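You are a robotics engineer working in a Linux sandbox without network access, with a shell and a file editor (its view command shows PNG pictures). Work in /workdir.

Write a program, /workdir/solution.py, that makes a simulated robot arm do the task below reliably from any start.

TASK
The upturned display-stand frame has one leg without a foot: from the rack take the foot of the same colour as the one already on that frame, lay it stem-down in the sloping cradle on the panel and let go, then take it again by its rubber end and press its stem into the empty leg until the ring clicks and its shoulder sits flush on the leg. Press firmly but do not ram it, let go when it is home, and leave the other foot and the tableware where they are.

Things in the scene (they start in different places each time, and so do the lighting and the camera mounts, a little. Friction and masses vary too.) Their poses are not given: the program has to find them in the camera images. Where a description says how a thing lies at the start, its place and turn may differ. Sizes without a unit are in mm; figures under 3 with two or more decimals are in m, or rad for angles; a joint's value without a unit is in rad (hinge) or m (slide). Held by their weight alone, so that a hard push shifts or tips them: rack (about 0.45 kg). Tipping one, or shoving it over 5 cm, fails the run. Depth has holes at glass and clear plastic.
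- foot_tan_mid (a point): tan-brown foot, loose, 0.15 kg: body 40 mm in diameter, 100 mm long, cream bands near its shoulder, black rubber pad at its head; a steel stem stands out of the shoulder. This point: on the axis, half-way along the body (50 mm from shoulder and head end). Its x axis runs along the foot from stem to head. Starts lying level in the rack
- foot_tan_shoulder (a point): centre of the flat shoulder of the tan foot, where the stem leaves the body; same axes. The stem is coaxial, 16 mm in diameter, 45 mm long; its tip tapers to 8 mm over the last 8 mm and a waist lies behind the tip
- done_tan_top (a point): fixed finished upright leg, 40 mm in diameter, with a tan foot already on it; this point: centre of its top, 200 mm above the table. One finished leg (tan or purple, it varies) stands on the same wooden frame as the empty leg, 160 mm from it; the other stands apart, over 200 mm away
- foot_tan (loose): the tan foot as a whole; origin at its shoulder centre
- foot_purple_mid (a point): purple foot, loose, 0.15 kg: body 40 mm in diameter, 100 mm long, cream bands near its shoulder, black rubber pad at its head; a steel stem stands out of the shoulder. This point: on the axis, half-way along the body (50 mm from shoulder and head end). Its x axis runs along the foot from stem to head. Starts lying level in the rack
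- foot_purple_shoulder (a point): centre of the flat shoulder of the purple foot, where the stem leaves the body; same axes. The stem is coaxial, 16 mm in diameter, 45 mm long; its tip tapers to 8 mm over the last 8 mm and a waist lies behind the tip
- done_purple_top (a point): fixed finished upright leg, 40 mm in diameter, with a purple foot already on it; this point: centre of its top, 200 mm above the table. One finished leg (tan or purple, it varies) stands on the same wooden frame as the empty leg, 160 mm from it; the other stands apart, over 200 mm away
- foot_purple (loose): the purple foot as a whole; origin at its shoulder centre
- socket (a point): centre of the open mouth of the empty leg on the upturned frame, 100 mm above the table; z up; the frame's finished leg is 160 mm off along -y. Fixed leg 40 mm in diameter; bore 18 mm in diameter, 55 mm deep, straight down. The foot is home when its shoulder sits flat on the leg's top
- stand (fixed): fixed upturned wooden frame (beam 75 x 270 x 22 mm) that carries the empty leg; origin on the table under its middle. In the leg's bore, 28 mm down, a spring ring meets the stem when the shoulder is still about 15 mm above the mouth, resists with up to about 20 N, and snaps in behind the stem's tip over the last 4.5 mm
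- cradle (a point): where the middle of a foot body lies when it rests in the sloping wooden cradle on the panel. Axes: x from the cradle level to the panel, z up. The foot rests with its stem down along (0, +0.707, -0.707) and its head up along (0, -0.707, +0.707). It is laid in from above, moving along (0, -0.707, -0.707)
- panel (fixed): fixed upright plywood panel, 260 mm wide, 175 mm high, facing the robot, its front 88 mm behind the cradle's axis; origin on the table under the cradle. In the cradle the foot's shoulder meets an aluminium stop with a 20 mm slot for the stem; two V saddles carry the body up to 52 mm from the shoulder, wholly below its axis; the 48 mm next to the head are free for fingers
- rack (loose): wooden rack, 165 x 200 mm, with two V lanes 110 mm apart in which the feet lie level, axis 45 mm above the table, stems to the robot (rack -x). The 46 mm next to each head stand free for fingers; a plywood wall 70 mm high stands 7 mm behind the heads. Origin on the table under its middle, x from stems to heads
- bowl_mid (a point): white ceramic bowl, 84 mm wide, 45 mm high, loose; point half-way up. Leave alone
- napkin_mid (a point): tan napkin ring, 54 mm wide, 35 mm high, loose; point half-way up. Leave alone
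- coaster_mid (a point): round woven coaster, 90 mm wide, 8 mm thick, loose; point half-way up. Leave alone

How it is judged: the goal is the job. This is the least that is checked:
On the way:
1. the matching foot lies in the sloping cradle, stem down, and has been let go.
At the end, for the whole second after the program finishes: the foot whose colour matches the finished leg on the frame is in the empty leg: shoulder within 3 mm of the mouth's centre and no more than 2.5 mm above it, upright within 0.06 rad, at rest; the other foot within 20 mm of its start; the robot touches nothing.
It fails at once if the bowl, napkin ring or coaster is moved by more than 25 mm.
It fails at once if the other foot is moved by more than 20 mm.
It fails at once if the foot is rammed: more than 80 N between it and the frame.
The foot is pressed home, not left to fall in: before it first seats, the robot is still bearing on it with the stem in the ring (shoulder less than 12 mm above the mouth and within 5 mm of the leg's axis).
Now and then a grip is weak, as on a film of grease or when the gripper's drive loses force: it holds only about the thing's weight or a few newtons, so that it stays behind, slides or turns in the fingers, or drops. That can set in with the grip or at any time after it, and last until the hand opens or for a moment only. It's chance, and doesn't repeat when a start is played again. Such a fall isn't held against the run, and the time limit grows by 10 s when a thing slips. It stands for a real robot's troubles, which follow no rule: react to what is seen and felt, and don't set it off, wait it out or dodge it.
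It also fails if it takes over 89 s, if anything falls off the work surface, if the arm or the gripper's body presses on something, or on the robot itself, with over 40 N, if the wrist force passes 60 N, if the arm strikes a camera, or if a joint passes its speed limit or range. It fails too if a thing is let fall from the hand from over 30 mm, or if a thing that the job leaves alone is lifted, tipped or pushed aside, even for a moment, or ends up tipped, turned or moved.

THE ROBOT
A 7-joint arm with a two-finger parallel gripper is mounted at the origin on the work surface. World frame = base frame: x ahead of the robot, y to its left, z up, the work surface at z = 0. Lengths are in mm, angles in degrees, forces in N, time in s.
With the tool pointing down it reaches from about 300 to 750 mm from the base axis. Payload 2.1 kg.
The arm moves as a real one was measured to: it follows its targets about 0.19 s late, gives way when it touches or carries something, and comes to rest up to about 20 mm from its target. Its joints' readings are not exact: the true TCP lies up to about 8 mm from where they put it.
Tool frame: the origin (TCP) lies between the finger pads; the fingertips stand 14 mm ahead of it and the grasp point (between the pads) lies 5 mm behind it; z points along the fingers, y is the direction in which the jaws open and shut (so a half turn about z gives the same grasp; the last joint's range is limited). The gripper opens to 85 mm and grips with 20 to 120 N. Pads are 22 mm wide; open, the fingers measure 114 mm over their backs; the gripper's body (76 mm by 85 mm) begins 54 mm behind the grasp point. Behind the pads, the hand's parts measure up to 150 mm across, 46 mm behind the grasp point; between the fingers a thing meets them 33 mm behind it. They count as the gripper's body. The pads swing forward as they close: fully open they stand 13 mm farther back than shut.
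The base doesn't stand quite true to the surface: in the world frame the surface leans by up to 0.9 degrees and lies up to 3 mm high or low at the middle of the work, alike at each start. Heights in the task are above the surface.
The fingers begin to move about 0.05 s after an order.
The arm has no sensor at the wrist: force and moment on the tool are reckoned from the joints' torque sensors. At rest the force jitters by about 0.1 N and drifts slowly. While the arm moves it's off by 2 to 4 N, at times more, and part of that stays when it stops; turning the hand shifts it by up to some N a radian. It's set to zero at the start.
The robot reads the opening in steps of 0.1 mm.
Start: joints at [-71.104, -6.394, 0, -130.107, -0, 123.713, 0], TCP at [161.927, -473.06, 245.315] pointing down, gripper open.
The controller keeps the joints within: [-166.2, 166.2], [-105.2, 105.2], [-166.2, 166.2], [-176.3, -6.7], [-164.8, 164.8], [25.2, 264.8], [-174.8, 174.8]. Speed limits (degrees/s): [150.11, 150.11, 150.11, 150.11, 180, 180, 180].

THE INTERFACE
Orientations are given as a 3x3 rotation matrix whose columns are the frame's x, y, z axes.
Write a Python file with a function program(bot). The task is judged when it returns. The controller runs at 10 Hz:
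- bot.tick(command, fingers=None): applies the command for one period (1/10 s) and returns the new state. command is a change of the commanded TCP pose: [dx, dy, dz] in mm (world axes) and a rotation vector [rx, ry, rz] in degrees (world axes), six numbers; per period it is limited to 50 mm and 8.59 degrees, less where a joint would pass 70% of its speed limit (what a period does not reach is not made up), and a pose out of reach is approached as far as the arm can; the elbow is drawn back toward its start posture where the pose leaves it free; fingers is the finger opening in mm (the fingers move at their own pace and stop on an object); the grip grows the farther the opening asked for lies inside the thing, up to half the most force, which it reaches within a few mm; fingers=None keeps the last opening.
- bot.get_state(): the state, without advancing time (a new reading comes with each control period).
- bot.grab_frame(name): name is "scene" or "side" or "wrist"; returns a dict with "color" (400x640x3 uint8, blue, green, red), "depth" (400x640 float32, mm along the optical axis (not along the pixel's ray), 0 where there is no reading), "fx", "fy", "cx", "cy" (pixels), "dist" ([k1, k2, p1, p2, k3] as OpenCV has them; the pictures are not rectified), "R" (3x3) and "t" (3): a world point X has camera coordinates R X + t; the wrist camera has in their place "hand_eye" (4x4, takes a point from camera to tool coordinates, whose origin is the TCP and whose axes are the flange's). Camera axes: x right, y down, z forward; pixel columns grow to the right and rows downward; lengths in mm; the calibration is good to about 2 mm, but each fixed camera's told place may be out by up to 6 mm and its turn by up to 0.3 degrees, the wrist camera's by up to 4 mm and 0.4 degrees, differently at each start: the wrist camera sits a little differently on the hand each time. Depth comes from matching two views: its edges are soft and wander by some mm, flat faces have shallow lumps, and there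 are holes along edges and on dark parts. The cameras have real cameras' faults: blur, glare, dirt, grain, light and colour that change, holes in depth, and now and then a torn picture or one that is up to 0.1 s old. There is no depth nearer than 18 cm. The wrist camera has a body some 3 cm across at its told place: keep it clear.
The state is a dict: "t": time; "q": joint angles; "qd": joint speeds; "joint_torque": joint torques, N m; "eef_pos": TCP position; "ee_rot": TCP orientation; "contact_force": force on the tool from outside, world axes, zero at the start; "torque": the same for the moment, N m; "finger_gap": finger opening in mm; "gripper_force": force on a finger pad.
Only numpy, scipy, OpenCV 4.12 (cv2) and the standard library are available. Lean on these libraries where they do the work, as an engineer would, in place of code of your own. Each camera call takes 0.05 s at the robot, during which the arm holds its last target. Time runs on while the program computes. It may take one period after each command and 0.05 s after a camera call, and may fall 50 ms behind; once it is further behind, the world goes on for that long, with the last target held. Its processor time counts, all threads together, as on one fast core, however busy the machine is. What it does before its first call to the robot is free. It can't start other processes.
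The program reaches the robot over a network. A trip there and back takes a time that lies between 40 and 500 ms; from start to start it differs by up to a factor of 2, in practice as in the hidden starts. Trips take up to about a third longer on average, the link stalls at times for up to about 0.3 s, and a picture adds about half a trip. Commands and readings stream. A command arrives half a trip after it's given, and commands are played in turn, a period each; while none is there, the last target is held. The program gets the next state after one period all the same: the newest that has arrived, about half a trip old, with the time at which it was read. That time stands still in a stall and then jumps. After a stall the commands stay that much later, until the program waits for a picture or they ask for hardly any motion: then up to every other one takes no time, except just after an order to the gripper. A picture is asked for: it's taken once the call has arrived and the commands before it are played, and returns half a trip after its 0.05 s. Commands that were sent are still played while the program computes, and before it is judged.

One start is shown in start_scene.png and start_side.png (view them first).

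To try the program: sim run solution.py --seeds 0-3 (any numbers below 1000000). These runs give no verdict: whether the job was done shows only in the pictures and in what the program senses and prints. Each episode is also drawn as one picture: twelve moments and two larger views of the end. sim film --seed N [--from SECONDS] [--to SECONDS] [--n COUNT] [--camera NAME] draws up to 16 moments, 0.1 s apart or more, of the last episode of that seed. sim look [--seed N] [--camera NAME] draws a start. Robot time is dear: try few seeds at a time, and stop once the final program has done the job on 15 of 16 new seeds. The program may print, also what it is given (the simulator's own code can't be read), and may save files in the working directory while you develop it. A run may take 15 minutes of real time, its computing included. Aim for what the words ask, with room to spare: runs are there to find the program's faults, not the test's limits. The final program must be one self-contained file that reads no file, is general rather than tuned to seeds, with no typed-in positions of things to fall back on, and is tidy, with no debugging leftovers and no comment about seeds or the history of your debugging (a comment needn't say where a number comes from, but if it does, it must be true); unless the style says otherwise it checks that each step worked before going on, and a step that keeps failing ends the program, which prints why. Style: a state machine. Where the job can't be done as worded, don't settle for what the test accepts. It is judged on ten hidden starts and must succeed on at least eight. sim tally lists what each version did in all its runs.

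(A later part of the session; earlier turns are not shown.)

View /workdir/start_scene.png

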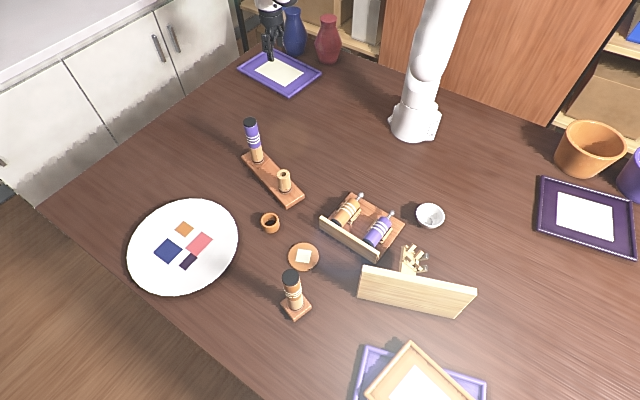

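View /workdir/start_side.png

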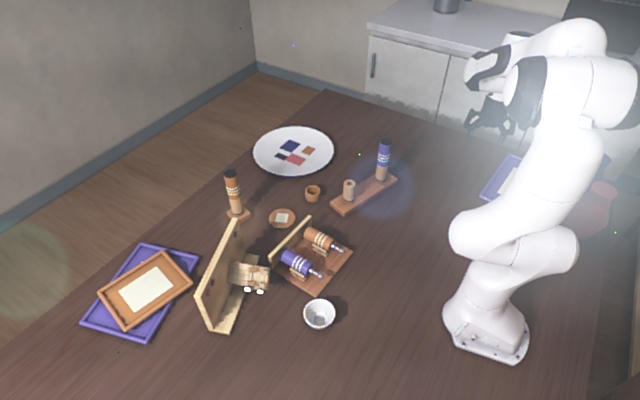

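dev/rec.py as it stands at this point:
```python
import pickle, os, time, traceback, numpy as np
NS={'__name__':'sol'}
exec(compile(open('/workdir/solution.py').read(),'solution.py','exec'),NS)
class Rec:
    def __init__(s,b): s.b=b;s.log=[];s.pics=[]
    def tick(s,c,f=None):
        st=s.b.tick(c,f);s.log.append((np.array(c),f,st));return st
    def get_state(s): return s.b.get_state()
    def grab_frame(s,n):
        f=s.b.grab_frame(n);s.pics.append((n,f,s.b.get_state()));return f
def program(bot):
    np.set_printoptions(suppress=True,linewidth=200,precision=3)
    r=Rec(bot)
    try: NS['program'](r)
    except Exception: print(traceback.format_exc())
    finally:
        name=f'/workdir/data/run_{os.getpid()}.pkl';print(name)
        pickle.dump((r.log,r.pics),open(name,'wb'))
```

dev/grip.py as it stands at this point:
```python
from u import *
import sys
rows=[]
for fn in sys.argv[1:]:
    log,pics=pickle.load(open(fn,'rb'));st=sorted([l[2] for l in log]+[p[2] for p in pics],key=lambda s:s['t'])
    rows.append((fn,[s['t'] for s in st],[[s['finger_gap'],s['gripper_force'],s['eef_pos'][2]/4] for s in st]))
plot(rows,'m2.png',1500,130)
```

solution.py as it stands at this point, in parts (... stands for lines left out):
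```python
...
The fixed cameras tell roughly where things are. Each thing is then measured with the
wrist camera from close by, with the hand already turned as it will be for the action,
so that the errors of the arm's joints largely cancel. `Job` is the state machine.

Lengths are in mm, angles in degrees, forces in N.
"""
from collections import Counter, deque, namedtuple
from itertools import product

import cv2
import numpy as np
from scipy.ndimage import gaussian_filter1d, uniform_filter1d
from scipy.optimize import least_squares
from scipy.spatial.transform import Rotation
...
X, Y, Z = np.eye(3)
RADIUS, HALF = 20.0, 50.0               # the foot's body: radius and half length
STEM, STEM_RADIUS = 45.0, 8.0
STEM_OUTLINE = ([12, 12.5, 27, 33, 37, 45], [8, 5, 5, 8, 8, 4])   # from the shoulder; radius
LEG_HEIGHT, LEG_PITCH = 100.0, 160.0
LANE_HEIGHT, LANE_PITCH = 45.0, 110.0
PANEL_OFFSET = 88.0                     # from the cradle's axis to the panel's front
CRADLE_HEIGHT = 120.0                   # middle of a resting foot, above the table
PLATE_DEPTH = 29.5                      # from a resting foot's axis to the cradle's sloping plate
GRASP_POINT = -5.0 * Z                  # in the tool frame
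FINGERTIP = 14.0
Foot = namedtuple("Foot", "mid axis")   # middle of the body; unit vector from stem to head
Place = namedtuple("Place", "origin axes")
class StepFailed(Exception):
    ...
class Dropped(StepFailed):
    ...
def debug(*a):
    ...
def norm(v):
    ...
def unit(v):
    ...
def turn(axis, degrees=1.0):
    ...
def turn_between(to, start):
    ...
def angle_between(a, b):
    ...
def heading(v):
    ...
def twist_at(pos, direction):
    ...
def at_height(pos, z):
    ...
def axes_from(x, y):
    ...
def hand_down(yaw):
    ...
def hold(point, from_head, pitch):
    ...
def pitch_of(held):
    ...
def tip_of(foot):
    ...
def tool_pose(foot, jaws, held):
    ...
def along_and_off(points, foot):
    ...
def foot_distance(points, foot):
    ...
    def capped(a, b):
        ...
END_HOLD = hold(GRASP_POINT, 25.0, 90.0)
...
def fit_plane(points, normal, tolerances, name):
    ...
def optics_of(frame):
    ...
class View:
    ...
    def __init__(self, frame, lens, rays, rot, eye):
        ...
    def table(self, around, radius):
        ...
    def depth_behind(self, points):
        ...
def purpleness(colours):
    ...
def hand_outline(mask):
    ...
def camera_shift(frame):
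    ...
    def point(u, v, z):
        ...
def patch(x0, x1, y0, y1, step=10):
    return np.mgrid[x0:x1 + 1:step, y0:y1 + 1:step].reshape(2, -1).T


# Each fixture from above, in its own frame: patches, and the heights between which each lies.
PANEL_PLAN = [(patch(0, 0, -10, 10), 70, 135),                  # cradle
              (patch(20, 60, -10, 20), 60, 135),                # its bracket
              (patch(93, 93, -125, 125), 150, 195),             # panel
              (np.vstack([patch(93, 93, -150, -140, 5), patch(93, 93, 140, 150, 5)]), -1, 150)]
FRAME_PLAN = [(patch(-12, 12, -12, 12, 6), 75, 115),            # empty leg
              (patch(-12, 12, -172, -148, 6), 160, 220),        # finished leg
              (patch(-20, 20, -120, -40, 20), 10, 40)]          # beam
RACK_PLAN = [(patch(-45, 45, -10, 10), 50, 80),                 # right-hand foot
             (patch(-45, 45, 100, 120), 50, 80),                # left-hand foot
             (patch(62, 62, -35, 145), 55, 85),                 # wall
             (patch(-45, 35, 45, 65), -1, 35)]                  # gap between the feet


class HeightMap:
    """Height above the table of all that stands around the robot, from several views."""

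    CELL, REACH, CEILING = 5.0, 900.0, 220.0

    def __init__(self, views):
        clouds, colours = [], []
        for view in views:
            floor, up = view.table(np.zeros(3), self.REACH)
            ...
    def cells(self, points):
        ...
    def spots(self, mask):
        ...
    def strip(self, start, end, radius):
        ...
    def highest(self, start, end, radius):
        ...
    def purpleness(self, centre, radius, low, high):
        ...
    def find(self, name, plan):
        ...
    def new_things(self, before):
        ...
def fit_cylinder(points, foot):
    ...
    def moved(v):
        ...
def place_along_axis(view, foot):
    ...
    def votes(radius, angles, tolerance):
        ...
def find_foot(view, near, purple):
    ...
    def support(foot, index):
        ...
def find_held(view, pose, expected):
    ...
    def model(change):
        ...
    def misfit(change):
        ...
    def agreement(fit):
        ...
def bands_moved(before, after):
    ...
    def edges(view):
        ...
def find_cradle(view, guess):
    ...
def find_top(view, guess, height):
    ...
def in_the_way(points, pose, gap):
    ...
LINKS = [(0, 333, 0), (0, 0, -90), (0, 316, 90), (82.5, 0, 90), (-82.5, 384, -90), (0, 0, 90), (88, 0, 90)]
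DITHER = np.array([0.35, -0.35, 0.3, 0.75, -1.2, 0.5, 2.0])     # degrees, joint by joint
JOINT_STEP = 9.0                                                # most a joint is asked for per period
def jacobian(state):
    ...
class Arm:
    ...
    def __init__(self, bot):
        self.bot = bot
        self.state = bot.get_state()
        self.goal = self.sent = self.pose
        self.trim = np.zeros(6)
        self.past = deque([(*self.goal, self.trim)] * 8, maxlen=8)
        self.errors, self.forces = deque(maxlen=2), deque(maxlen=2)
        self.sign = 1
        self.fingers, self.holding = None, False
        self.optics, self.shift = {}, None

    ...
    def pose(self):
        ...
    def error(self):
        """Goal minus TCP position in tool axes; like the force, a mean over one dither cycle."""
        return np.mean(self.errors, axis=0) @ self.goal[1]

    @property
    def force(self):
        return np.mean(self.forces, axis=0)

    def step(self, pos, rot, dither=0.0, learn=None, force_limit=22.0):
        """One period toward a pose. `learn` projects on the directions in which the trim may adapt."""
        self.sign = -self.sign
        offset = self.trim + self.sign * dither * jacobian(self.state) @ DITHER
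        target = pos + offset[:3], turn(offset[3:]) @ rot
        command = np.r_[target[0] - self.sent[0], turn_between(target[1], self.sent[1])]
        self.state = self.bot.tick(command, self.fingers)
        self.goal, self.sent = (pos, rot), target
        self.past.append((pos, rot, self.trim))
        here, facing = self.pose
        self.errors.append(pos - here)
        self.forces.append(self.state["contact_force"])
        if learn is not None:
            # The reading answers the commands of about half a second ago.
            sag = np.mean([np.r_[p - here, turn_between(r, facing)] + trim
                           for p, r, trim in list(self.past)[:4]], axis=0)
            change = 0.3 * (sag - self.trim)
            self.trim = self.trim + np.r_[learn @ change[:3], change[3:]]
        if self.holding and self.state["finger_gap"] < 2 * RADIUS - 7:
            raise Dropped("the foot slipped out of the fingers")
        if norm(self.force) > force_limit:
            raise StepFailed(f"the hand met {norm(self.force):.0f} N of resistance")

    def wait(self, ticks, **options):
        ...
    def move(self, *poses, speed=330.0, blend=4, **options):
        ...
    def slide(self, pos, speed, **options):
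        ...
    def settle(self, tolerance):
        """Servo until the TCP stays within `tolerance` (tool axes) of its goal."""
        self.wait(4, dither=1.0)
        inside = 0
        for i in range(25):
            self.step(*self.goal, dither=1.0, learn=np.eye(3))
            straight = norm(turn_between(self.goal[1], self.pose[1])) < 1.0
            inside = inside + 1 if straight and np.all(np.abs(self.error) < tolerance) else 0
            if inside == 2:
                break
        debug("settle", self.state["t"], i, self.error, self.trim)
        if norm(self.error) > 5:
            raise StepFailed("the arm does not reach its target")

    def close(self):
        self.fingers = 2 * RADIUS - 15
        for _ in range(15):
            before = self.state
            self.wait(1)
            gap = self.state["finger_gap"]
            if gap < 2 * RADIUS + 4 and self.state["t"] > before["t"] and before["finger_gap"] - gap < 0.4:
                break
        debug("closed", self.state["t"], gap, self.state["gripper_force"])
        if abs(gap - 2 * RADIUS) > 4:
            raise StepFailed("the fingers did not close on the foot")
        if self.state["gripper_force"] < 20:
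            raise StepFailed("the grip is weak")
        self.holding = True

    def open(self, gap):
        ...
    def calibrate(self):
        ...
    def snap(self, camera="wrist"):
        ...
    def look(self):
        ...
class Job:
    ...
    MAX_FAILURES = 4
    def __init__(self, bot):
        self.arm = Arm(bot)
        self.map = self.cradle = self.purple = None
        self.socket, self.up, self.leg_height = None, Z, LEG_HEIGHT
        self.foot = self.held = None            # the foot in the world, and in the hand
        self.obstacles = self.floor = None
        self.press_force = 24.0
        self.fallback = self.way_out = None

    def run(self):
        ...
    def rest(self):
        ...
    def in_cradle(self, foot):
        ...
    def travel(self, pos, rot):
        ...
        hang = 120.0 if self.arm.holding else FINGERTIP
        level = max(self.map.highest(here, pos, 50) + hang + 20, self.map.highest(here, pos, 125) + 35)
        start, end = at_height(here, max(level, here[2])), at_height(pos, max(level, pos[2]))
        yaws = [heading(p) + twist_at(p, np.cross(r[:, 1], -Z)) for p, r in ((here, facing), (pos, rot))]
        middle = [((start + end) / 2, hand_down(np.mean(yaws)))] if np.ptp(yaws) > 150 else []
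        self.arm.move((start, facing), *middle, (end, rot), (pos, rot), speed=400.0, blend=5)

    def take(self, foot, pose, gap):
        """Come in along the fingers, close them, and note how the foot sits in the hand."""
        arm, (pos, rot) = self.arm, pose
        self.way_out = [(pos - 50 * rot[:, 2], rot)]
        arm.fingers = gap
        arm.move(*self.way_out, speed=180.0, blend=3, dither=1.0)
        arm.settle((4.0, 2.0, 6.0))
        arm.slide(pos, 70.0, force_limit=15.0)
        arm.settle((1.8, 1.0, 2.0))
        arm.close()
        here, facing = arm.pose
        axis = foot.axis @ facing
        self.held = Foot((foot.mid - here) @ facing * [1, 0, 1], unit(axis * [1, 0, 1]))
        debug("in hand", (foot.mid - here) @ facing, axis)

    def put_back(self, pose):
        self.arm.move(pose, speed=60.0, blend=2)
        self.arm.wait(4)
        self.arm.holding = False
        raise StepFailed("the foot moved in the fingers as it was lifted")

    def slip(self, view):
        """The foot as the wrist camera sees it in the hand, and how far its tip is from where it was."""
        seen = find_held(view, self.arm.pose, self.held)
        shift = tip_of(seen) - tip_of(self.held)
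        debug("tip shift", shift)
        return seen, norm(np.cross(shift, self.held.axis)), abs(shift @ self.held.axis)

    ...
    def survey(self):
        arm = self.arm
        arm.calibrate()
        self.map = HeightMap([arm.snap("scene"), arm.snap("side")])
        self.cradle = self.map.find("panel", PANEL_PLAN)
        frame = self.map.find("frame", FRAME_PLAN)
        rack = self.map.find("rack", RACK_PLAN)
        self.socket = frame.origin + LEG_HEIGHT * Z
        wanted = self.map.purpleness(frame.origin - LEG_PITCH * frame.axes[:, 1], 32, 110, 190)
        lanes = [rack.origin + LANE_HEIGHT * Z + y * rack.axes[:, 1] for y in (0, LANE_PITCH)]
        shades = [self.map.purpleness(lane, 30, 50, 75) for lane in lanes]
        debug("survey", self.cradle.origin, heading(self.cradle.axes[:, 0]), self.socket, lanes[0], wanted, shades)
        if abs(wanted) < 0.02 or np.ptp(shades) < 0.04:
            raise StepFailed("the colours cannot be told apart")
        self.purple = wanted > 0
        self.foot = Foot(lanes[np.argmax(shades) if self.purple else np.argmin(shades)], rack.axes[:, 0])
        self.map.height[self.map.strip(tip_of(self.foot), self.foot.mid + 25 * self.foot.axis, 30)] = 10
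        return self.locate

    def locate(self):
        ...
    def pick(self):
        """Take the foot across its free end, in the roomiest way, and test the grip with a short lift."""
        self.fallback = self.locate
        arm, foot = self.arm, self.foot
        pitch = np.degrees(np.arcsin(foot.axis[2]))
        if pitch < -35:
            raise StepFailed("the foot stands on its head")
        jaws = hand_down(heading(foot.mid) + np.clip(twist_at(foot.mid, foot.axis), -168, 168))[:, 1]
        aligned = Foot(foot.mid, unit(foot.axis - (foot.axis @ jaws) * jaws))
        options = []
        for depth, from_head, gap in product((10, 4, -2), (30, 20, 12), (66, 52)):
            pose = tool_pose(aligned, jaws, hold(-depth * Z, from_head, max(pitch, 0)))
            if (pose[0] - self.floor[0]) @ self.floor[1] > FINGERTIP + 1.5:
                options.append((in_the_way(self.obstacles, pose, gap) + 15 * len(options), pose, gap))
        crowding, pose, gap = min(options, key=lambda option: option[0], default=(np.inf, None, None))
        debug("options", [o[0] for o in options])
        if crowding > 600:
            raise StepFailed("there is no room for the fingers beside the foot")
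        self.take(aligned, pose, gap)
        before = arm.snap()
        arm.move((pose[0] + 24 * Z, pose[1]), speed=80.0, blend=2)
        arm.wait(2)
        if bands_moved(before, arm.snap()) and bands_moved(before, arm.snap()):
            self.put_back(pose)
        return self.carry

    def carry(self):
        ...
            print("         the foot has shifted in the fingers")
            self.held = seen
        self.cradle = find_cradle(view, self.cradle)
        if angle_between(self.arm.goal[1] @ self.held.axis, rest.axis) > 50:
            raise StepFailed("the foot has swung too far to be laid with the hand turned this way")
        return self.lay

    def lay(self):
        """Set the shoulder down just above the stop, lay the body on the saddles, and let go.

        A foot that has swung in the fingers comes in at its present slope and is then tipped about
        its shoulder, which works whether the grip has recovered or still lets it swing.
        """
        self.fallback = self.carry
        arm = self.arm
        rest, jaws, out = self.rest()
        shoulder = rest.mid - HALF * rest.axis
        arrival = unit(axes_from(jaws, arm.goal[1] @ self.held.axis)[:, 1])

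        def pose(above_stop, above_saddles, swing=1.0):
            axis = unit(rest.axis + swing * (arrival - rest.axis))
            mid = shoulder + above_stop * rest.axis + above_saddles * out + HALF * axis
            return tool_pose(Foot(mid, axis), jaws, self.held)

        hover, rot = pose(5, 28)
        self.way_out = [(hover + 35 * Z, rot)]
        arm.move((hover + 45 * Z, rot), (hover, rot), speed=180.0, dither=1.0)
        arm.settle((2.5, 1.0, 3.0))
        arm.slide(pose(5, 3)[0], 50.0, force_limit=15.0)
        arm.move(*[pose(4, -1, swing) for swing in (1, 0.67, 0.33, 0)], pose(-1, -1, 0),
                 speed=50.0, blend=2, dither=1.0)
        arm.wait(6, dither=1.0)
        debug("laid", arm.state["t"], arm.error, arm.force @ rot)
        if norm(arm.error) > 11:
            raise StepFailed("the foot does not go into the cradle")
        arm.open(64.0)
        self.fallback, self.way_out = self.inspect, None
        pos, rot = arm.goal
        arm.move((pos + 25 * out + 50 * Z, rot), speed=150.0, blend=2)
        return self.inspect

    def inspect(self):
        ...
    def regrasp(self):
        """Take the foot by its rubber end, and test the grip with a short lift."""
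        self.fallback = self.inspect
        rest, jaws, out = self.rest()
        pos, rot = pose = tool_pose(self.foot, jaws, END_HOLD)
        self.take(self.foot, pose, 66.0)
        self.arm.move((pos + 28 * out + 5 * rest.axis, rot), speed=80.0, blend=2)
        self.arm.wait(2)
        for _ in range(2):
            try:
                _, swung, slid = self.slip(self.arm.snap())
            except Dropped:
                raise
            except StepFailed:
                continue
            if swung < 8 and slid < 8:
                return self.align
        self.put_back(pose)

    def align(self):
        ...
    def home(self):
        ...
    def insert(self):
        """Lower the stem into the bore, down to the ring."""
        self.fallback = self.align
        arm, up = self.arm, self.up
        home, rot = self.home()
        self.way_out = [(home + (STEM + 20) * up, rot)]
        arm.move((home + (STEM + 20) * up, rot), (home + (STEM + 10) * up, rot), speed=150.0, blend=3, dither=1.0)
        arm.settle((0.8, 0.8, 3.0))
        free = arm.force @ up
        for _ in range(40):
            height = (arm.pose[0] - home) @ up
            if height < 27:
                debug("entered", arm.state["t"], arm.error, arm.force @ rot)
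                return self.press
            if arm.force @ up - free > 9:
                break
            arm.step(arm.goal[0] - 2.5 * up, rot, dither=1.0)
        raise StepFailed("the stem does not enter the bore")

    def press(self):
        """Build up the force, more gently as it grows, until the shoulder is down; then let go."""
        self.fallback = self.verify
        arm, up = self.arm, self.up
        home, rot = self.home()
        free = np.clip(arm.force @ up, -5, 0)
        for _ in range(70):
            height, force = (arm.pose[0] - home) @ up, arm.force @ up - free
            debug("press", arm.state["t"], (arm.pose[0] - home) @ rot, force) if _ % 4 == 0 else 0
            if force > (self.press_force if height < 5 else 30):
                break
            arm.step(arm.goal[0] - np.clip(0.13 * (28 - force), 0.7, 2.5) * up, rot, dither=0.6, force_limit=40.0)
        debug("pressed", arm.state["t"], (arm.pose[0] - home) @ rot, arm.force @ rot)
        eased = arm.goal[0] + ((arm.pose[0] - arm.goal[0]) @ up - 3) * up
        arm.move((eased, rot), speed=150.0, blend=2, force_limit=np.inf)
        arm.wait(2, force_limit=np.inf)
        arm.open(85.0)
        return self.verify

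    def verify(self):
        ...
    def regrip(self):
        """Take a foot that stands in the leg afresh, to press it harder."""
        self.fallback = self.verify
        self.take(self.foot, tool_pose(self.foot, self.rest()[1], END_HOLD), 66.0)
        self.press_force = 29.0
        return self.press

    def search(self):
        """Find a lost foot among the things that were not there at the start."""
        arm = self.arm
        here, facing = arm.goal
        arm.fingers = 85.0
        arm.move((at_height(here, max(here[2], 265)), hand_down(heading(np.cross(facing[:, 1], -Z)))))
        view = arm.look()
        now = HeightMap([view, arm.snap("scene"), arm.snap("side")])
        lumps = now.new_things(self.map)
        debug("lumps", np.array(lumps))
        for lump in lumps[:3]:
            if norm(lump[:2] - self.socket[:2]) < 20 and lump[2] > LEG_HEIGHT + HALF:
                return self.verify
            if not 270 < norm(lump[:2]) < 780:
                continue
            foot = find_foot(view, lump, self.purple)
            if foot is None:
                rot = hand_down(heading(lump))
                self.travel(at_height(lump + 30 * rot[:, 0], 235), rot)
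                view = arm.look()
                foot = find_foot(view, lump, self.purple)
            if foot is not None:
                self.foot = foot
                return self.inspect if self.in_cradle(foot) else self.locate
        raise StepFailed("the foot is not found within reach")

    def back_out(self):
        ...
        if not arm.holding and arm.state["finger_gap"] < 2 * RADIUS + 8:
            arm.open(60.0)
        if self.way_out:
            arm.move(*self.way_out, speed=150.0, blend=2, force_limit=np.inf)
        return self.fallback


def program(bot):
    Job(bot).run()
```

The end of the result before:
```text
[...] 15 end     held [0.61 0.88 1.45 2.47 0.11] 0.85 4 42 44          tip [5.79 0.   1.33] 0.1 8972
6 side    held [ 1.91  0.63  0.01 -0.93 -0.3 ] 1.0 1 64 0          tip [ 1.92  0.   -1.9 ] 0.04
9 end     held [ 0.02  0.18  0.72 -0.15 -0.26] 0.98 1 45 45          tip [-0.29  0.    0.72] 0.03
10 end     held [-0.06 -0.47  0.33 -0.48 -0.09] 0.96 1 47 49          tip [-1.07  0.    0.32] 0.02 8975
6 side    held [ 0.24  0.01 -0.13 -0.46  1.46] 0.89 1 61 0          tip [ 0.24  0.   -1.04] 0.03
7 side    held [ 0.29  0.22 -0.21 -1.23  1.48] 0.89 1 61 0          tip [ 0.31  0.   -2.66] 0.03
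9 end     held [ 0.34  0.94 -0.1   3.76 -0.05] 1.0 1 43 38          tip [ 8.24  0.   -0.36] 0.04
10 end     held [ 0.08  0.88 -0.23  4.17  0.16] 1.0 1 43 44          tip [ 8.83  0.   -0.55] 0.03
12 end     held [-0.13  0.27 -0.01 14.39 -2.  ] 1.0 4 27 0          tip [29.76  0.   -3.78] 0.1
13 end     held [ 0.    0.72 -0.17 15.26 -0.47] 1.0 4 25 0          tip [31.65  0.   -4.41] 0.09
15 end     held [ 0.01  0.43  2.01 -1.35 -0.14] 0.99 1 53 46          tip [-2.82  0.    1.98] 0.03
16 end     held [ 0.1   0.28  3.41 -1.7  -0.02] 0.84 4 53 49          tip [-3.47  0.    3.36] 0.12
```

```bash
cd /workdir; python3 - <<'E'
s=open('solution.py').read()
def rep(a,b):
    global s
    assert s.count(a)==1,(s.count(a),a)
    s=s.replace(a,b)
def between(a,b,new):
    global s
    i=s.index(a);j=s.index(b,i)
    s=s[:i]+new+s[j:]
rep("import product","import cycle, product")
rep("5.0, 900.0, 220.0","5.0, 900.0, 230.0")
rep("self.fingers, self.holding = None, False","self.fingers, self.holding, self.faltered = None, False, False")
rep('''    def step(self, pos, rot''','''    @property
    def firm(self):
        return self.state["gripper_force"] > FIRM_GRIP

    def step(self, pos, rot''')
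rep('''per period

''','''per period
FIRM_GRIP = 45.0                                                # a sound grip reads about 60 N

''')
rep('''        if self.holding and self.state["finger_gap"]''','''        self.faltered |= not self.firm
        if self.holding and self.state["finger_gap"]''')
rep("        if norm(self.error) > 5:","        if np.any(np.abs(self.error) > np.add(tolerance, 3)):")
rep('''    def close(self):''','''    def touch(self, free):
        """Servo on until the goal is reached or the force differs from `free`, its value in the open."""
        self.wait(3, dither=1.0)
        for i in range(10):
            if norm(self.error) < 2 or norm(self.force - free) > 5:
                break
            self.step(*self.goal, dither=1.0, learn=np.eye(3))
        debug("touch", self.state["t"], i, self.error, (self.force - free) @ self.goal[1])

    def close(self):''')
rep('''        if self.state["gripper_force"] < 20:
            raise StepFailed("the grip is weak")
        self.holding = True''','''        self.holding, self.faltered = True, False''')
between("    def take(self","    def slip(self",'''    def approach(self, pose, gap):
        """Come in along the fingers, opened to `gap`, until they are around the foot."""
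        arm, (pos, rot) = self.arm, pose
        self.way_out = [(pos - 50 * rot[:, 2], rot)]
        arm.fingers = gap
        arm.move(*self.way_out, speed=180.0, blend=3, dither=1.0)
        arm.settle((4.0, 2.0, 6.0))
        arm.slide(pos, 70.0, force_limit=15.0)
        arm.settle((1.8, 1.1, 2.0))

    def grip(self, foot):
        """Close the fingers and note how the foot sits between them."""
        self.arm.close()
        pos, rot = self.arm.pose
        self.held = Foot((foot.mid - pos) @ rot * [1, 0, 1], unit(foot.axis @ rot * [1, 0, 1]))
        debug("in hand", (foot.mid - pos) @ rot, foot.axis @ rot)

    def secure(self, foot, lift, has_moved):
        """Grip and lift a little. If the grip gives or the foot moves in it, set it back and grip anew."""
        arm = self.arm
        pos, rot = arm.goal
        for _ in range(3):
            self.grip(foot)
            before = arm.snap()
            if arm.firm:
                arm.move((pos + lift, rot), speed=80.0, blend=2)
                arm.wait(2)
                # A second picture rules out a torn one.
                if not arm.faltered and not all(has_moved(before, arm.snap()) for _ in range(2)):
                    return
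                arm.move((pos, rot), speed=80.0, blend=2, dither=1.0)
                arm.wait(5, dither=1.0)
            print("         the grip did not hold")
            arm.open(54.0)
        raise StepFailed("the grip does not hold")

''')
between("        self.take(aligned","    def lay(self",'''        self.approach(pose, gap)
        self.secure(aligned, 24 * Z, lambda before, after: pitch < 10 and bands_moved(before, after))
        return self.carry

    def carry(self):
        """Bring the foot to where the camera sees the cradle beside it, and measure both."""
        arm = self.arm
        rest, jaws, out = self.rest()
        first_look = not self.cradle_measured
        _, rot = tool_pose(rest, jaws, hold(GRASP_POINT, HALF, 0.0) if first_look else self.held)
        self.travel(rest.mid + 20 * rest.axis + 50 * out + 60 * Z + 115 * jaws, rot)
        view = arm.look()
        if first_look:
            self.cradle, self.cradle_measured = find_cradle(view, self.cradle), True
        seen, swung, slid = self.slip(view)
        if swung > 7 or slid > 4:
            print("         the foot has shifted in the fingers")
            self.held = seen
        askew = angle_between(arm.goal[1] @ self.held.axis, rest.axis)
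        if askew > (8 if first_look and arm.firm else 52):
            raise StepFailed("the foot does not lie at the cradle's slope")
        return self.lay

''')
rep('''        arm.settle((2.5, 1.0, 3.0))
''','''        arm.settle((2.5, 1.4, 3.0))
        free = arm.force
''')
rep('''        arm.move(*[pose(4, -1, swing) for swing in (1, 0.67, 0.33, 0)], pose(-1, -1, 0),
                 speed=50.0, blend=2, dither=1.0)
        arm.wait(6, dither=1.0)
        debug("laid", arm.state["t"], arm.error, arm.force @ rot)
''','''        arm.move(*[pose(4, -2, swing) for swing in (1, 0.67, 0.33, 0)], pose(0, -2, 0),
                 speed=50.0, blend=2, dither=1.0)
        arm.touch(free)
''')
between("        pos, rot = pose = tool_pose(self.foot, jaws, END_HOLD)","    def align",'''
        def has_moved(_, view):
            try:
                return max(self.slip(view)[1:]) > 7
            except StepFailed:
                return True

        self.approach(tool_pose(self.foot, jaws, END_HOLD), 66.0)
        self.secure(self.foot, 28 * out + 5 * rest.axis, has_moved)
        return self.align

''')
rep('''        self.take(self.foot, tool_pose(self.foot, self.rest()[1], END_HOLD), 66.0)
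''','''        self.approach(tool_pose(self.foot, self.rest()[1], END_HOLD), 66.0)
        self.grip(self.foot)
''')
rep('''        self.press_force = 24.0
''','''        self.cradle_measured = False
        self.nudges = cycle((0.0, 3.0, -3.0))   # aim of successive insertions, along the pads
        self.press_force = 24.0
''')
rep('''        home, rot = self.home()
        self.way_out = [(home''','''        home, rot = self.home()
        home = home + next(self.nudges) * rot[:, 0]
        self.way_out = [(home''')
rep("25 * self.foot.axis, 30)] = 10","45 * self.foot.axis, 30)] = LANE_HEIGHT - 3")
between("        arm.move((at_height(here, max(here[2], 265))","def program",'''        arm.move((at_height(here, max(here[2], 280)), hand_down(heading(np.cross(facing[:, 1], -Z)))))
        view = arm.look()
        lumps = HeightMap([view, arm.snap("scene"), arm.snap("side")]).new_things(self.map)
        lumps = [lump for lump in lumps if 270 < norm(lump[:2]) < 780][:3]
        debug("lumps", np.array(lumps))
        if any(norm(lump[:2] - self.socket[:2]) < 20 and lump[2] > LEG_HEIGHT + HALF for lump in lumps):
            return self.verify
        for go_closer, lump in product((False, True), lumps):
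            if go_closer:
                rot = hand_down(heading(lump))
                self.travel(at_height(lump + 30 * rot[:, 0], 235), rot)
                view = arm.look()
            foot = find_foot(view, lump, self.purple)
            if foot is not None:
                self.foot = foot
                return self.inspect if self.in_cradle(foot) else self.locate
        raise StepFailed("the foot is not found within reach")

    def back_out(self):
        """Take the load off, let go unless the foot is to be carried on, and leave by the way in."""
        arm = self.arm
        if arm.forces and norm(arm.force) > 12:
            arm.move(arm.pose, speed=150.0, blend=2, force_limit=np.inf)
            arm.wait(4, force_limit=np.inf)
        if self.fallback not in (self.carry, self.align) and arm.state["finger_gap"] < 2 * RADIUS + 8:
            arm.open(56.0)
        if self.way_out:
            arm.move(*self.way_out, speed=150.0, blend=2)
        return self.fallback


''')
open('solution.py','w').write(s)
E
sim run dev/rec.py --seeds 4-11 > out.txt; cat out.txt | grep -vE "options|survey \[|shift \[.*\]$|  press [0-9]|closed|drawn"; python3 dev/grip.py $(grep -o "/workdir/data/run.*pkl" out.txt)
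```

View /workdir/m2.png

```text
seed 4: ran (48.87 s, 1.12 s of it while the program computed)
  peaks (forces smoothed over 0.04 s; joint_speed as a share of its limit): {'wrist_N': 26.62, 'joint_speed': 0.55}
  printed:
      0.0 s  survey
      1.5 s  locate
        foot [489.41 -17.65  48.29] [ 1.   -0.06 -0.  ] 0.97 -0.14 4039
      5.2 s  pick
        settle 6.91 2 [ 1.39 -0.52 -4.26] [ 1.27  0.31  2.86 -0.33 -0.45 -0.01]
        settle 8.81 5 [ 1.27 -0.31  1.39] [ 0.53  0.7   1.31 -0.1  -0.21 -0.28]
        in hand [-18.93  -0.66 -10.97] [ 1. -0.  0.]
        bands 0.99 0.99 -1
     11.3 s  carry
        cradle [452.23 179.31   5.15] 5.37 2125 11.88
        held [-0.1   0.57 -0.1  -0.77  1.62] 1.0 1 68 0
     15.0 s  lay
        settle 19.35 24 [0.26 0.94 0.46] [-3.26 -0.38  7.96  0.96 -0.44  0.35]
        touch 21.75 7 [-3.44 -1.37  5.24] [ 1.28 -1.58 -5.06]
     22.9 s  inspect
        moving [ 1.42 -5.36 -0.28 -0.02  0.11 -0.5 ]
        foot [453.31 184.74 126.17] [ 0.14 -0.7   0.7 ] 0.95 -0.15 2234
        rest err [ 1.34 -0.54 -0.16] [1.   0.02 0.02]
     26.2 s  regrasp
        settle 28.01 7 [-2.37 -0.98 -0.75] [ 1.12  2.27  4.17  1.4  -0.11  0.07]
        settle 29.78 4 [0.69 0.56 1.55] [ 0.47  0.26  0.63  0.6  -0.74 -0.51]
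        in hand [-0.8   0.03 19.72] [-0.01  0.   -1.  ]
        held [ 0.02  0.77  0.43 -0.25  0.19] 0.99 1 52 50
     32.4 s  align
        held [ 1.9   0.51  1.6  -2.52  0.09] 0.8 4 52 48
        top [ 539.91 -341.43   18.84] 99.45 0.3
     36.0 s  insert
        settle 39.16 18 [0.13 0.13 0.91] [-5.26  2.68  8.49 -0.06 -0.6  -0.11]
        entered 41.28 [ 1.99 -0.59 24.73] [ 0.21 -4.92  1.09]
     41.3 s  press
        pressed 43.88 [-0.93 -0.05 -1.69] [ -2.53  -0.8  -23.47]
     45.0 s  verify
        top [ 539.79 -340.93   18.81] 199.73 0.29
             the shoulder is 0.3 mm above the leg
    Done: the foot is home.
    /workdir/data/run_14249.pkl
seed 5: ran (48.71 s, 1.18 s of it while the program computed)
  peaks (forces smoothed over 0.04 s; joint_speed as a share of its limit): {'wrist_N': 28.57, 'joint_speed': 0.58}
  printed:
      0.0 s  survey
      1.4 s  locate
        foot [479.81  32.22  48.  ] [ 0.99  0.14 -0.01] 0.95 -0.15 4068
      5.0 s  pick
        settle 6.48 1 [ 1.37 -0.12 -3.75] [ 0.6   0.13  2.2  -0.19 -0.27 -0.01]
        settle 8.29 4 [1.26 0.25 0.97] [ 1.16  0.69  1.42 -0.18 -0.28 -0.2 ]
        in hand [-19.91  -1.1  -10.91] [ 1. -0.  0.]
        bands 0.99 0.99 -1
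     10.7 s  carry
        cradle [524.69 313.74   7.  ] -0.54 2165 20.14
        held [ 0.12  0.07 -0.03 -1.44  1.13] 1.0 1 57 0
     14.4 s  lay
        settle 18.69 23 [ 0.97  1.07 -0.31] [-2.75  0.25  6.14  0.79 -0.05  0.15]
        touch 21.39 9 [-0.35 -1.02  3.96] [ 2.89 -2.13 -3.56]
     22.5 s  inspect
        foot [524.28 314.23 126.77] [ 0.24 -0.67  0.7 ] 0.92 -0.16 2173
        rest err [-0.45  0.76 -0.12] [1.   0.01 0.02]
     25.2 s  regrasp
        settle 26.94 6 [ 0.1  -1.13  0.68] [ 1.48  0.05  1.67  0.29 -0.49 -0.23]
        settle 29.52 12 [-1.31 -0.19 -0.62] [ 0.41  1.34  2.19  0.71 -0.59 -0.53]
        in hand [ 2.09 -0.14 20.27] [-0.01 -0.   -1.  ]
        held [ 0.25  0.22  3.56 -0.8  -0.2 ] 1.0 1 52 47
     32.2 s  align
        held [ 0.5   0.5   0.59 -1.27  0.27] 0.94 1 54 49
        top [ 519.56 -284.29   18.81] 99.73 0.35
     35.9 s  insert
        settle 39.2 20 [0.19 0.35 1.21] [-4.67  1.84  7.14 -0.   -0.47 -0.12]
        entered 41.31 [ 1.26 -0.08 23.18] [ 1.13 -2.48 -0.23]
     41.3 s  press
        pressed 43.8 [-0.54 -0.06 -2.29] [ -2.77   2.32 -24.47]
     45.0 s  verify
        top [ 518.97 -284.13   18.84] 200.06 0.24
             the shoulder is 0.3 mm above the leg
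    Done: the foot is home.
    /workdir/data/run_14243.pkl
seed 6: ran (44.49 s, 1.0 s of it while the program computed)
  peaks (forces smoothed over 0.04 s; joint_speed as a share of its limit): {'wrist_N': 34.31, 'joint_speed': 0.29}
  printed:
      0.0 s  survey
      0.9 s  locate
        foot [456.44  94.84  49.28] [0.99 0.12 0.  ] 0.95 0.14 4305
      4.4 s  pick
        settle 5.92 2 [ 0.4  -0.66 -3.5 ] [ 0.55  0.73  3.5  -0.21 -0.44 -0.07]
        settle 9.73 24 [-1.37 -4.7   1.14] [-3.11 15.34 -4.44  0.51  0.24  1.11]
             pick failed: the arm does not reach its target
      9.7 s  back_out
     10.2 s  locate
        foot [455.71  95.51  49.65] [ 0.99  0.12 -0.  ] 0.95 0.14 4252
     12.2 s  pick
        settle 15.59 20 [ 0.68  0.85 -0.72] [-4.26 -1.22  4.08 -0.07  0.21  0.1 ]
        settle 19.4 24 [-1.49 -5.65  0.73] [ 0.73 17.35 -4.87  0.55 -0.11  0.9 ]
             pick failed: the arm does not reach its target
     19.4 s  back_out
     19.9 s  locate
        foot [457.09  95.11  49.64] [0.99 0.13 0.  ] 0.95 0.12 4291
     21.8 s  pick
        settle 25.01 18 [-1.66  1.55 -0.8 ] [-4.55 -1.12  5.53 -0.02  0.12  0.3 ]
        settle 28.81 24 [-1.76 -5.09  1.1 ] [-1.97 15.4  -4.06  0.58  0.16  0.65]
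             pick failed: the arm does not reach its target
     28.8 s  back_out
     29.3 s  locate
             locate failed: the hand met 26 N of resistance
     29.8 s  back_out
     31.0 s  search
             search failed: the hand met 23 N of resistance
     31.1 s  back_out
     31.7 s  search
        lumps [[ 466.07  103.95   44.38]
     [-120.   -675.    100.43]]
        foot [454.03  93.93  50.03] [0.99 0.12 0.  ] 0.92 0.12 2144
     34.2 s  locate
        foot [455.18  95.05  49.66] [ 0.99  0.12 -0.  ] 0.95 0.13 4358
     36.1 s  pick
        settle 39.08 17 [-2.12  1.29 -1.19] [-4.16 -1.68  5.33 -0.07  0.07  0.25]
        settle 42.9 24 [ 5.39 -1.68 -2.87] [14.57  7.31  4.09  0.76 -1.53 -0.47]
             pick failed: the arm does not reach its target
    Stopped: pick keeps failing (the arm does not reach its target).
    /workdir/data/run_14245.pkl
seed 7: ran (47.5 s, 1.27 s of it while the program computed)
  peaks (forces smoothed over 0.04 s; joint_speed as a share of its limit): {'wrist_N': 29.57, 'joint_speed': 0.53}
  printed:
      0.0 s  survey
      1.3 s  locate
        foot [495.06  77.1   48.21] [1.   0.02 0.  ] 0.96 -0.11 4143
      5.2 s  pick
        settle 6.71 1 [ 1.57 -1.14 -4.29] [ 0.78  0.66  2.58 -0.18 -0.38  0.08]
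        settle 8.54 4 [ 0.04 -0.13  1.56] [ 0.44  0.98  1.25  0.04 -0.14 -0.12]
        in hand [-22.23   1.17  -8.74] [ 1.   -0.    0.01]
        bands 1.0 1.0 -1
     10.9 s  carry
        cradle [530.64 359.63   7.78] -0.01 2280 12.25
        held [ 0.29  0.4  -0.34  0.14 -0.36] 0.96 1 69 0
     14.9 s  lay
        settle 17.53 7 [ 0.22  1.26 -0.73] [ 0.11  2.95  3.97  0.57 -0.13  0.07]
        touch 20.23 9 [0.25 0.52 4.44] [ 0.19 -0.93 -2.04]
     21.3 s  inspect
        foot [532.09 359.04 127.63] [ 0.14 -0.7   0.7 ] 0.97 -0.12 2285
        rest err [ 1.18 -0.34  1.4 ] [1.   0.02 0.01]
     24.1 s  regrasp
        settle 26.02 8 [ 0.01 -1.04 -1.24] [ 0.32  0.23  3.47  0.61 -0.68 -0.46]
        settle 28.27 9 [ 0.67 -0.64  1.05] [ 2.66  1.73  1.11  0.68 -0.61 -0.46]
        in hand [ 3.01  0.6  20.3 ] [-0.01 -0.   -1.  ]
        held [-0.04  0.43  3.51 -1.96  0.07] 1.0 1 48 44
     30.9 s  align
        held [-0.07  0.37  8.27 -2.19 -0.23] 0.86 4 48 46
             the foot has shifted in the fingers
        top [ 522.43 -201.49   18.89] 99.85 0.3
     34.5 s  insert
        settle 37.56 17 [ 0.13  0.34 -0.49] [-4.83  1.49  6.71  0.08 -0.81  0.  ]
        entered 39.55 [ 1.49 -0.17 22.41] [-0.09 -0.08  0.29]
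     39.5 s  press
        pressed 42.47 [-0.8   0.13  3.42] [ -1.43   4.81 -24.9 ]
     43.6 s  verify
        top [ 521.84 -201.19   18.92] 200.35 0.31
             the shoulder is 0.5 mm above the leg
    Done: the foot is home.
    /workdir/data/run_14248.pkl
seed 8: ran (45.74 s, 1.26 s of it while the program computed)
  peaks (forces smoothed over 0.04 s; joint_speed as a share of its limit): {'wrist_N': 15.06, 'joint_speed': 0.55}
  printed:
      0.0 s  survey
      1.2 s  locate
        moving [ 1.54 -3.35 -3.77 -1.43 -0.01 -0.1 ]
        foot [549.1  102.25  49.63] [ 1.   -0.05 -0.  ] 0.95 -0.12 4314
      5.6 s  pick
        settle 6.94 1 [ 0.78 -0.27 -3.93] [ 0.62  0.12  3.67 -0.1  -0.34  0.19]
        settle 8.67 3 [ 0.8  -0.47  1.72] [ 0.41  1.58  2.42  0.28 -0.18  0.12]
        in hand [-22.12   1.74  -7.93] [ 1.   -0.    0.01]
        bands 0.99 0.99 -1
     11.0 s  carry
        moving [-2.48  0.12  1.42 -0.63 -0.6  -0.56]
        cradle [534.2  294.26   8.07] 8.27 2130 4.56
        held [ 1.58  0.73 -0.07 -1.18 -0.87] 0.98 1 64 0
     15.2 s  lay
        settle 17.55 5 [ 0.73 -0.4  -2.63] [ 0.9   3.32  5.14  0.62 -0.3   0.06]
        touch 20.15 9 [0.71 0.54 3.71] [ 0.3  -0.15 -5.83]
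     21.4 s  inspect
        moving [ 1.61 -4.72 -0.68  0.35  0.42 -0.66]
        foot [533.57 301.35 127.56] [-0.04  0.72 -0.7 ] 0.96 -0.14 2289
        foot [533.52 302.21 126.35] [ 0.04 -0.71  0.7 ] 0.95 -0.14 2235
        rest err [-0.75  0.45  1.66] [1.   0.01 0.01]
     24.9 s  regrasp
        settle 26.88 7 [-1.15 -1.44 -0.57] [ 0.82  1.21  4.75  0.62 -0.71 -0.45]
        settle 29.35 11 [ 0.89 -0.57  0.85] [ 3.68  1.36  0.45  0.53 -0.77 -0.31]
        in hand [ 0.08  0.47 19.84] [-0.01 -0.   -1.  ]
        held [-0.23  0.39 -0.04 -0.69 -0.21] 1.0 1 46 47
     31.8 s  align
        held [-0.04 -0.1   0.5  -1.29 -0.75] 0.83 4 46 47
        top [ 521.8  -154.3    18.44] 99.62 0.35
     35.0 s  insert
        settle 37.92 16 [ 0.13 -0.04 -0.53] [-4.22  1.1   7.53  0.08 -1.02 -0.12]
        entered 40.0 [ 0.64 -0.11 21.41] [-0.89  0.5   2.26]
     40.0 s  press
        pressed 41.2 [-0.62  0.64 -1.23] [ -0.29   3.06 -23.39]
     42.1 s  verify
        top [ 521.4  -154.26   18.49] 199.54 0.31
             the shoulder is -0.1 mm above the leg
    Done: the foot is home.
    /workdir/data/run_16130.pkl
seed 9: ran (49.65 s, 1.2 s of it while the program computed)
  peaks (forces smoothed over 0.04 s; joint_speed as a share of its limit): {'wrist_N': 29.88, 'joint_speed': 0.58}
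  printed:
      0.0 s  survey
      1.6 s  locate
        foot [465.73 -22.21  49.73] [ 0.99  0.12 -0.01] 0.95 0.12 4183
      5.0 s  pick
        settle 6.45 1 [ 1.36 -0.41 -2.18] [ 0.85  0.56  2.86 -0.28 -0.37  0.12]
        settle 8.24 4 [ 0.97 -0.13  1.7 ] [ 1.08  0.28  1.41 -0.32 -0.34 -0.21]
        in hand [-18.88  -1.21 -10.59] [1. 0. 0.]
        bands 0.99 0.99 -1
     10.8 s  carry
        moving [-2.87 -1.62  4.53 -1.14 -1.55 -0.95]
        cradle [470.16 386.64   8.79] -5.85 2226 21.4
        held [ 1.42  0.46 -0.03 -0.53  1.4 ] 0.97 1 68 0
     15.2 s  lay
        settle 19.56 24 [ 1.06  1.03 -0.3 ] [-3.41 -0.52  6.04  0.83  0.09  0.15]
        touch 22.12 9 [-1.27 -0.38  3.98] [-2.11 -1.77 -4.05]
     23.3 s  inspect
        moving [ 3.94 -4.4   0.5   0.3   0.08 -0.63]
        foot [473.73 379.86 128.12] [ 0.25 -0.67  0.7 ] 0.96 0.12 2304
        rest err [ 0.57 -0.1   1.49] [1.   0.02 0.01]
     26.5 s  regrasp
        settle 28.69 10 [ 1.03 -0.75 -0.92] [ 0.91  0.71  2.84  0.7  -0.71 -0.41]
        settle 30.68 6 [-1.7  -0.86  1.18] [ 1.26  1.61  1.49  0.68 -0.55 -0.51]
        in hand [-0.62 -0.33 20.15] [-0. -0. -1.]
        held [ 0.36  0.78  1.01 -0.84  0.14] 1.0 1 52 47
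     33.1 s  align
        held [ 0.33  0.43  4.13 -0.72 -0.13] 0.78 4 52 48
        top [ 501.02 -256.87   18.91] 99.21 0.27
     37.0 s  insert
        settle 39.89 16 [ 0.02  0.27 -0.99] [-4.67  1.79  6.9  -0.07 -0.74 -0.07]
        entered 41.98 [ 1.4  -0.24 21.48] [ 0.6  -0.11  1.81]
     42.0 s  press
        pressed 44.71 [-0.03  0.16  0.45] [ -3.43   2.92 -22.61]
     45.9 s  verify
        top [ 500.46 -257.49   18.65] 198.93 0.26
             the shoulder is -0.3 mm above the leg
    Done: the foot is home.
    /workdir/data/run_16365.pkl
seed 10: ran (47.18 s, 1.03 s of it while the program computed)
  peaks (forces smoothed over 0.04 s; joint_speed as a share of its limit): {'wrist_N': 25.52, 'joint_speed': 0.57}
  printed:
      0.0 s  survey
      1.3 s  locate
        foot [489.84 -37.31  47.34] [ 0.98  0.19 -0.  ] 0.97 0.1 4038
      4.7 s  pick
        settle 6.27 3 [ 0.65  0.02 -4.21] [ 0.83  0.24  3.19 -0.4  -0.42  0.19]
        settle 8.15 5 [1.59 0.22 1.67] [ 0.86  0.46  1.52 -0.21 -0.26 -0.08]
        in hand [-18.61  -0.59 -10.74] [ 1. -0.  0.]
        bands 0.98 0.98 -1
     10.6 s  carry
        moving [ 1.94  1.35  0.42 -0.8  -0.86  0.12]
        cradle [429.88 276.99   4.78] -7.2 1918 7.79
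        held [ 0.56  0.18 -0.1  -2.15  1.17] 1.0 1 64 0
     14.9 s  lay
        settle 18.85 21 [ 0.92  0.72 -0.07] [-3.27 -0.43  6.96  0.98 -0.25  0.25]
        touch 21.43 9 [-1.65 -1.26  4.2 ] [-0.41  0.41 -0.96]
     22.5 s  inspect
        foot [430.33 270.7  125.78] [ 0.1  -0.71  0.7 ] 0.93 0.12 2226
        rest err [ 0.28  1.85 -1.09] [1.   0.01 0.02]
     25.1 s  regrasp
        settle 27.15 8 [-2.17  0.52 -0.8 ] [-1.33  1.78  4.78  1.55 -0.13  0.02]
        settle 29.47 9 [0.8  0.01 1.14] [ 3.13  0.78  0.33  0.26 -0.53 -0.62]
        in hand [-0.27  0.76 20.  ] [-0. -0. -1.]
        held [-0.36 -0.08  0.12 -0.81 -0.71] 1.0 1 44 42
     31.9 s  align
        held [-0.05 -0.48  0.76 -1.41 -0.84] 0.78 4 45 45
        top [ 526.57 -275.62   18.93] 99.88 0.31
     35.2 s  insert
        settle 38.0 15 [ 0.5   0.14 -1.27] [-4.33  1.96  7.32 -0.01 -0.92 -0.08]
        entered 39.89 [ 0.77 -0.17 18.62] [0.01 0.38 1.58]
     39.9 s  press
        pressed 42.69 [ 0.18  0.21 -2.61] [ -1.05   4.34 -22.9 ]
     43.7 s  verify
        top [ 526.44 -275.82   18.83] 200.47 0.22
             the shoulder is 0.6 mm above the leg
    Done: the foot is home.
    /workdir/data/run_16395.pkl
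seed 11: ran (45.27 s, 1.38 s of it while the program computed)
  peaks (forces smoothed over 0.04 s; joint_speed as a share of its limit): {'wrist_N': 28.68, 'joint_speed': 0.62}
  printed:
      0.0 s  survey
      0.9 s  locate
        moving [ 1.8  -1.39 -3.2  -1.28 -0.26  0.24]
        foot [560.97  59.51  49.33] [ 0.99  0.12 -0.  ] 0.96 -0.13 4088
      5.3 s  pick
        settle 6.62 1 [ 0.35 -0.79 -4.31] [ 0.16  0.54  3.8  -0.12 -0.25  0.05]
        settle 8.63 6 [-0.76  0.    1.5 ] [ 0.    1.35  2.17  0.17 -0.05  0.12]
        in hand [-19.3   -0.62 -11.21] [ 1. -0.  0.]
        bands 0.98 0.98 -1
     10.6 s  carry
        moving [-1.78  0.21  0.4  -0.65 -0.81 -0.56]
        cradle [454.08 364.98   8.33] 5.2 2103 14.19
        held [ 0.19  0.06 -0.24 -0.49  0.82] 0.97 1 68 0
     14.6 s  lay
        settle 16.98 5 [-0.15  0.22 -1.94] [ 0.11  3.15  4.21  0.68 -0.09  0.08]
        touch 19.59 9 [-0.63 -0.87  3.1 ] [ 2.91 -0.15 -4.2 ]
     20.7 s  inspect
        foot [453.53 368.07 128.17] [ 0.16 -0.7   0.7 ] 0.94 -0.16 2352
        rest err [1.59 0.16 1.81] [1.   0.02 0.01]
     23.3 s  regrasp
        settle 24.84 3 [-3.03  0.5  -1.26] [-0.35  1.38  4.02  1.04 -0.35 -0.11]
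        settle 26.91 7 [ 0.3 -0.7  1.3] [ 2.86  1.35  0.83  0.65 -0.68 -0.37]
        in hand [ 0.35  0.02 20.31] [-0.01 -0.   -1.  ]
        held [-0.14 -0.21  0.81 -1.68 -0.16] 0.99 1 49 47
     28.9 s  align
        held [-0.17 -0.51  1.12 -2.14 -0.36] 0.88 1 49 48
             the foot has shifted in the fingers
        top [ 521.   -131.99   18.75] 99.79 0.28
     32.2 s  insert
        settle 35.94 24 [1.15 0.45 2.1 ] [-1.92  0.57  7.38  0.21 -0.7  -0.24]
        entered 37.94 [ 1.25  0.29 21.46] [ 0.52 -0.98 -0.4 ]
     37.9 s  press
        pressed 40.55 [-0.39 -0.71 -2.38] [ -3.28   6.28 -25.26]
     41.7 s  verify
        top [ 520.97 -132.16   18.66] 199.91 0.28
             the shoulder is 0.1 mm above the leg
    Done: the foot is home.
    /workdir/data/run_16398.pkl
8 run
```

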